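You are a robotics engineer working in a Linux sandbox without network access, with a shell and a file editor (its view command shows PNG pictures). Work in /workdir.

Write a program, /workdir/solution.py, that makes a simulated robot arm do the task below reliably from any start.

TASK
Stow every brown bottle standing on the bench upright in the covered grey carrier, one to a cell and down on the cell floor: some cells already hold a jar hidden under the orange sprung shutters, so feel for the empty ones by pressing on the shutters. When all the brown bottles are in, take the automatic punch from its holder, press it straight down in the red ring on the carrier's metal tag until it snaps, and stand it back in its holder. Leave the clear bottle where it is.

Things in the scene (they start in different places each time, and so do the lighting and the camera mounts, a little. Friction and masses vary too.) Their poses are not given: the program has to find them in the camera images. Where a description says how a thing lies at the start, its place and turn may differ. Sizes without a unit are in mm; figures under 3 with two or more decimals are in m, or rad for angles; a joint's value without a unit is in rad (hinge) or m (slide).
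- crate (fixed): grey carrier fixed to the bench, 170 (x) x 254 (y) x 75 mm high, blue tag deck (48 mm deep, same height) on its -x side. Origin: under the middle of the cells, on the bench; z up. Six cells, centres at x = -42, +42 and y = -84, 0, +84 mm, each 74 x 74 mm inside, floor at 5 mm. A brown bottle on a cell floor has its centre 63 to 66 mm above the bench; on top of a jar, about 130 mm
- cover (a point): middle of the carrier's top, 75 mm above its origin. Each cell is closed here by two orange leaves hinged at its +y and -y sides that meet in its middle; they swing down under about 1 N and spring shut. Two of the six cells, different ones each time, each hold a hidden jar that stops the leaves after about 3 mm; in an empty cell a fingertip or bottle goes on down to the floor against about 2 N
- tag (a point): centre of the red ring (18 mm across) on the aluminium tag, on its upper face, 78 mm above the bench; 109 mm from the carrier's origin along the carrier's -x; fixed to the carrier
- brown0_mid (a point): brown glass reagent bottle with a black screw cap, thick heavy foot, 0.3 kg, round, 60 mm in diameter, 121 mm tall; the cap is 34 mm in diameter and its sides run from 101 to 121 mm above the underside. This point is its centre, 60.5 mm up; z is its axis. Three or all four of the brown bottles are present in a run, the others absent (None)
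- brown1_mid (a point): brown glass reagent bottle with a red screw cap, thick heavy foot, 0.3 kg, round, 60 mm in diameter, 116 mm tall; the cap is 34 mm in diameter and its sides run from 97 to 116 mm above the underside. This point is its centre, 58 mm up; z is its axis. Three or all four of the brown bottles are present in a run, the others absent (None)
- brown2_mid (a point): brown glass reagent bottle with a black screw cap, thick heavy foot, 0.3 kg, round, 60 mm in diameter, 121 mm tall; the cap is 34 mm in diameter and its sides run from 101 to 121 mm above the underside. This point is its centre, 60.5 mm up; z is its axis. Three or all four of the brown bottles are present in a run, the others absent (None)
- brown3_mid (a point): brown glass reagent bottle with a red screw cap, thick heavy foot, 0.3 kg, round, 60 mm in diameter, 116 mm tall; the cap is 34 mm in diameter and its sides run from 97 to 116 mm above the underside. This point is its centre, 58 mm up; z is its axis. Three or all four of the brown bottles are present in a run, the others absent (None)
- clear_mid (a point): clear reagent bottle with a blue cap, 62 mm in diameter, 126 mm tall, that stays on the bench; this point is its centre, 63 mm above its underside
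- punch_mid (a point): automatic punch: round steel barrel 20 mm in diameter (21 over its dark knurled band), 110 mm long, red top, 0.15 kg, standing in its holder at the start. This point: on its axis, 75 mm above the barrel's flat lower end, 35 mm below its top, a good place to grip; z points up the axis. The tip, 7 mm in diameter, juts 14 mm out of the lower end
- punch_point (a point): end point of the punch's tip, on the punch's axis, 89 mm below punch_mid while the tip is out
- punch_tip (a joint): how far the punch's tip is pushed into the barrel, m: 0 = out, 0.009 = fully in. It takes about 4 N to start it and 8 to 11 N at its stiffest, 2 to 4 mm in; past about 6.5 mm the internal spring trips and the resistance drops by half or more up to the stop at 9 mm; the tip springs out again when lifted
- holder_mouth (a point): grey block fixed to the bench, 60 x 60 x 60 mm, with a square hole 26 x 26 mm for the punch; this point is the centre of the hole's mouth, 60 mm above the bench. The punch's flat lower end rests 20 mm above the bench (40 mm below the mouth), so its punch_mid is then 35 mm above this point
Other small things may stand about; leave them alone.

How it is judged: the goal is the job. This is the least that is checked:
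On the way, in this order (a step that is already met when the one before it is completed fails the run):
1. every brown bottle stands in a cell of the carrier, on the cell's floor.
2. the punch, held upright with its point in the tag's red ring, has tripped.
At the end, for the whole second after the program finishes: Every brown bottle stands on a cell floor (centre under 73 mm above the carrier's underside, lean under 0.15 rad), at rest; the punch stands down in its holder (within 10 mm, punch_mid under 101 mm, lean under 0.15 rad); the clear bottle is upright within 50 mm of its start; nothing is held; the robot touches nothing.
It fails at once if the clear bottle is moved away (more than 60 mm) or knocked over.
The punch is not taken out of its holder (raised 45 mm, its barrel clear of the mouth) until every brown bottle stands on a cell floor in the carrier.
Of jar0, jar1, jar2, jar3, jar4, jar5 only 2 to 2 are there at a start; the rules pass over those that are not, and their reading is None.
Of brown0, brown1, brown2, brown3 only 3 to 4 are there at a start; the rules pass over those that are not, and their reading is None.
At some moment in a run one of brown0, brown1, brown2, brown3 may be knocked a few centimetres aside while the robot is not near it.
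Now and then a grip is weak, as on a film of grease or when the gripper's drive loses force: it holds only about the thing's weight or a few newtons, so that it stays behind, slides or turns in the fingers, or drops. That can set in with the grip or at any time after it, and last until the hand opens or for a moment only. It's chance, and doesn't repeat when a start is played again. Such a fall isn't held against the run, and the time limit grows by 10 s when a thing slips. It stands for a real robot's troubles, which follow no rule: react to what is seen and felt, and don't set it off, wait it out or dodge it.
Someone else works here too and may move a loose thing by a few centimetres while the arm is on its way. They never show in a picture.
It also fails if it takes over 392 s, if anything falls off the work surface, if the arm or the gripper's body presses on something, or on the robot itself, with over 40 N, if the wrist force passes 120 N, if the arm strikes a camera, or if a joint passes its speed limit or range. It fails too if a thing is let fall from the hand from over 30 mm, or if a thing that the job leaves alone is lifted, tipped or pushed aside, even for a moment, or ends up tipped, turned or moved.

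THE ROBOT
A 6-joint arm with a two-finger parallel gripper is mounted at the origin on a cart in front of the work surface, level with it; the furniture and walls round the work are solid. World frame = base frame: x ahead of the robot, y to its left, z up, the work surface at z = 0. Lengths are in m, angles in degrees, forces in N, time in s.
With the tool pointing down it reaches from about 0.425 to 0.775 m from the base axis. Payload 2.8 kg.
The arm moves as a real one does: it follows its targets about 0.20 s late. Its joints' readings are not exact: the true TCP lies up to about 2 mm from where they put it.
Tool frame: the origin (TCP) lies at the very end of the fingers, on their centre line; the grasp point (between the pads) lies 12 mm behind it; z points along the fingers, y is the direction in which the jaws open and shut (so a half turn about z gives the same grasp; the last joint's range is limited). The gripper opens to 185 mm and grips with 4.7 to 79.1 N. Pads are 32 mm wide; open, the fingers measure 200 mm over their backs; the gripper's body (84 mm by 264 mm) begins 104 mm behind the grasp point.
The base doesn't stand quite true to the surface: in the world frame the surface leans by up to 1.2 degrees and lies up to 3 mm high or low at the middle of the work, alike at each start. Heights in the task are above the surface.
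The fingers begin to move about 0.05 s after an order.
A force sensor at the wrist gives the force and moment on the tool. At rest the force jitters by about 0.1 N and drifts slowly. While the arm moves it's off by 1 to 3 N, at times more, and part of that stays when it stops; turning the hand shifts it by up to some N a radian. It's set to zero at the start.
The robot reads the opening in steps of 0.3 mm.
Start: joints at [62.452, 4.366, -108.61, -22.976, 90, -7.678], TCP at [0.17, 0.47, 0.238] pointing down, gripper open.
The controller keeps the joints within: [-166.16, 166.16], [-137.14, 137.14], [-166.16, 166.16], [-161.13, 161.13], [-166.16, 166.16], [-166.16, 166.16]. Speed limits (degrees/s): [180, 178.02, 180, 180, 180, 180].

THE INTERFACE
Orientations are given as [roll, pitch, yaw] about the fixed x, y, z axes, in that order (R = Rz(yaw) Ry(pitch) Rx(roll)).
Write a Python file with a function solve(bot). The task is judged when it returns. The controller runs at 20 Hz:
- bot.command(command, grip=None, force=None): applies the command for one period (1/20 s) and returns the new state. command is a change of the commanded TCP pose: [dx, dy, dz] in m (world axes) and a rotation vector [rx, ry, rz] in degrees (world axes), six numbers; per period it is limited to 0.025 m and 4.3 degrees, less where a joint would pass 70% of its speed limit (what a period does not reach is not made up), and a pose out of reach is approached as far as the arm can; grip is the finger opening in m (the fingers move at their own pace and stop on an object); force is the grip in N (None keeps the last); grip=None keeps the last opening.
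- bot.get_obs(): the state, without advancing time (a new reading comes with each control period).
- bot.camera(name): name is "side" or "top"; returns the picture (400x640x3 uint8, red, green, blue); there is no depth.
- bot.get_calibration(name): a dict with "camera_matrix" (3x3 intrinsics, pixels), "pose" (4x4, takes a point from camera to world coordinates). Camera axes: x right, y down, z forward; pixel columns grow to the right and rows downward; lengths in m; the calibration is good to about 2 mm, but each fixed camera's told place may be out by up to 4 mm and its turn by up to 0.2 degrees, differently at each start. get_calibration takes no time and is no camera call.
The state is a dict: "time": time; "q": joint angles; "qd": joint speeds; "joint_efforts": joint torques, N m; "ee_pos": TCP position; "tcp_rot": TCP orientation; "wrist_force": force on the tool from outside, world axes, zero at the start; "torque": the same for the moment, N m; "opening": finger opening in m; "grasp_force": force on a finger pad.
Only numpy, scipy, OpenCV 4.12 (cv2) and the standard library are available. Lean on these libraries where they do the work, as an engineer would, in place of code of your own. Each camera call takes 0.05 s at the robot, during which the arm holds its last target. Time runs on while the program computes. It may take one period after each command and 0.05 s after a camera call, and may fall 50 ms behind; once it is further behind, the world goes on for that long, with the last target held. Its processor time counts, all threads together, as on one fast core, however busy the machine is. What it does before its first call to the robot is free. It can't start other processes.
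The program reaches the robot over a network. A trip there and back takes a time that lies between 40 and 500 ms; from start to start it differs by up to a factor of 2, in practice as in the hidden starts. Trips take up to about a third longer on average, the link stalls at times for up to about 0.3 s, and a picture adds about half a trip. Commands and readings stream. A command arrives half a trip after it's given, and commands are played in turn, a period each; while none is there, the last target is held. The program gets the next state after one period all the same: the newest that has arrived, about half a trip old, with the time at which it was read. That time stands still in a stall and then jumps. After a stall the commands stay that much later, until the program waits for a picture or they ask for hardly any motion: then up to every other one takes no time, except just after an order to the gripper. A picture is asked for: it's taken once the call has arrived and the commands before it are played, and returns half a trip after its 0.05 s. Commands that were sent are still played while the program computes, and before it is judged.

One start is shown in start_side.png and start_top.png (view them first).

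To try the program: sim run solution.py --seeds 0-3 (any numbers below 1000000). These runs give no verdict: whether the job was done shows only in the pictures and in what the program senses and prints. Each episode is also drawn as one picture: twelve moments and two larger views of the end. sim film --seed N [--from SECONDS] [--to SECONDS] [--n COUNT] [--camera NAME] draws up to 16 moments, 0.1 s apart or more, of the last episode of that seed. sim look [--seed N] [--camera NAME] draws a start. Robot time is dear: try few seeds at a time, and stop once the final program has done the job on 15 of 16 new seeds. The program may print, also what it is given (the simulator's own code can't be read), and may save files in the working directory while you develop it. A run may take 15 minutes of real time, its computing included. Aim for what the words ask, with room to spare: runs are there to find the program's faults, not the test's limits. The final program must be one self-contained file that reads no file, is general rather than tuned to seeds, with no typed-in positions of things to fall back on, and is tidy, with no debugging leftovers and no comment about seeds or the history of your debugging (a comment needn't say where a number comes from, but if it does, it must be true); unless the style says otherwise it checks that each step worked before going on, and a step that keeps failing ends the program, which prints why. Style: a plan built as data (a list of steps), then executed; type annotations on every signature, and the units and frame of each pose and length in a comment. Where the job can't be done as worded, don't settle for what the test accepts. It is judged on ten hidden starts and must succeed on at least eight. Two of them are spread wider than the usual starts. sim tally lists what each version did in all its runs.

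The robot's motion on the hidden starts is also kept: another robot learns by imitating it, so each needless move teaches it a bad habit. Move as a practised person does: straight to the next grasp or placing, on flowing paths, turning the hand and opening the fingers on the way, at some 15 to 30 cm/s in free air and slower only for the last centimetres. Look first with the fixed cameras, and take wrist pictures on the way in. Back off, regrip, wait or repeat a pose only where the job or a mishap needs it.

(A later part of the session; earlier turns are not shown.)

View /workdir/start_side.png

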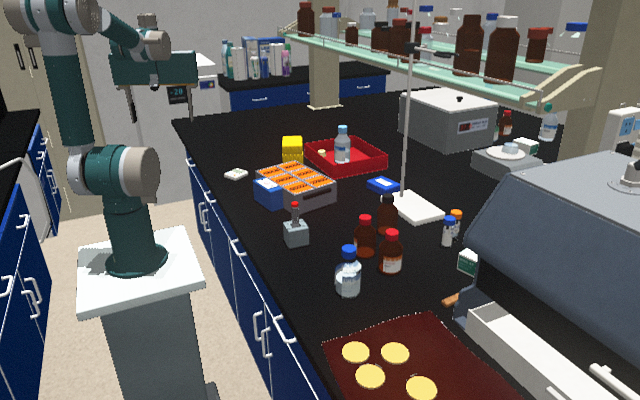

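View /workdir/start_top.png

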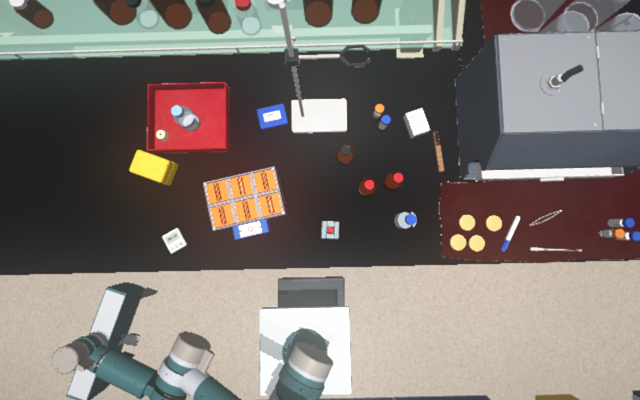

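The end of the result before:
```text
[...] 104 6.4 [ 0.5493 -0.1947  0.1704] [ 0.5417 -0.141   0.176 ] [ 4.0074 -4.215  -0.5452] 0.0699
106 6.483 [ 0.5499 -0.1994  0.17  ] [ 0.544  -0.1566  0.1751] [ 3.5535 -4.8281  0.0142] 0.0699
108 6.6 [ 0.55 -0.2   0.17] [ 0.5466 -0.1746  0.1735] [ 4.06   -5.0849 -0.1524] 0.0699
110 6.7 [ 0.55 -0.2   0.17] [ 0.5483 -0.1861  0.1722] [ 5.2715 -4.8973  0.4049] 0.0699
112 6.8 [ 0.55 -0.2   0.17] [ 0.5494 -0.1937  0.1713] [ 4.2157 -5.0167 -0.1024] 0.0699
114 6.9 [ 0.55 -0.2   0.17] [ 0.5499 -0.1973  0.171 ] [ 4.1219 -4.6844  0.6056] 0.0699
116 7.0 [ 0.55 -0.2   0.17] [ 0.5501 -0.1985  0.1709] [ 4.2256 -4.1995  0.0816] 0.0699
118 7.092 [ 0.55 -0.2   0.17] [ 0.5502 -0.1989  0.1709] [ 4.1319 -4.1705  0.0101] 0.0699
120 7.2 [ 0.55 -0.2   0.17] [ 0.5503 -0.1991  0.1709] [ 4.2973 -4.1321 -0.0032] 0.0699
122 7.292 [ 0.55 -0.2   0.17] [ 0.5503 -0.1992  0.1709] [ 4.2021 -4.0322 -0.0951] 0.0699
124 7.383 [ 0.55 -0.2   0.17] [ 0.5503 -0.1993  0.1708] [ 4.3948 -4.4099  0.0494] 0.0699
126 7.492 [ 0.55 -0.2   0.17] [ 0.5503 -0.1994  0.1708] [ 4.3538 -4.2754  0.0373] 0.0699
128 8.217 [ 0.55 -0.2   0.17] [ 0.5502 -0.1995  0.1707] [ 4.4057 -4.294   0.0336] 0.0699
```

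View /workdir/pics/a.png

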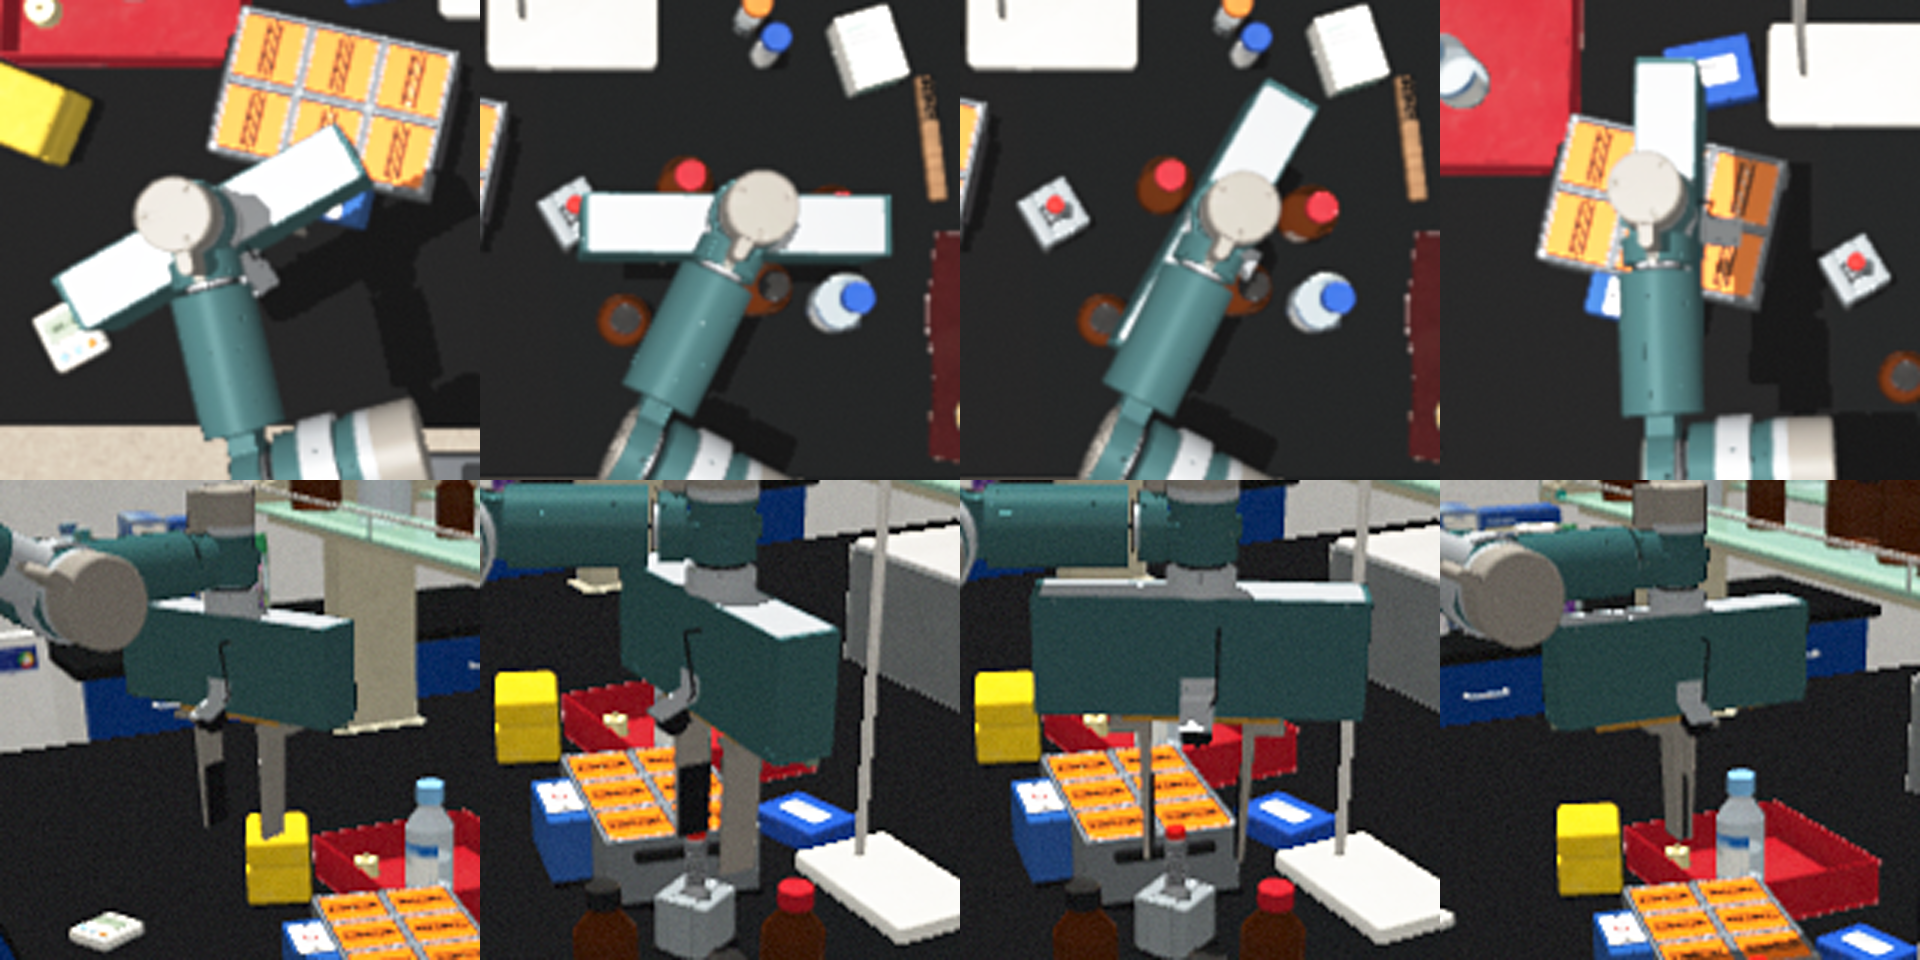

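```bash
cd /workdir; cat > dev/z.py <<'E'
import pickle,cv2,numpy as np
def L(s): return pickle.load(open(f'/workdir/data/s{s}.pkl','rb'))
t=[]
for s in (0,10,20,22):
    d=L(s); row=[]
    for n,box in(('top',(290,130,440,250)),('side',(280,170,430,290))):
        im=d[n][box[1]:box[3],box[0]:box[2]]; f=im.astype(np.float32)
        g=np.clip(255*(f/255)**.6,0,255).astype(np.uint8)[...,::-1]
        rg=np.clip((f[...,0]-f[...,1])*4+30,0,255).astype(np.uint8)
        row+= [cv2.resize(g,None,fx=3,fy=3,interpolation=0),cv2.resize(cv2.cvtColor(rg,8),None,fx=3,fy=3,interpolation=0)]
    t.append(np.hstack(row))
cv2.imwrite('pics/a.png',np.vstack(t))
d=L(0)
for n in('top','side'): print(n,(d[n].astype(float)-d[n+'2'])[200:260,200:260].std(axis=(0,1))/1.414)
E
python3 dev/z.py
```

View /workdir/pics/a.png

```text
top [0.69629293 0.7102498  0.69633483]
side [3.43314153 2.90239112 2.72374726]
```

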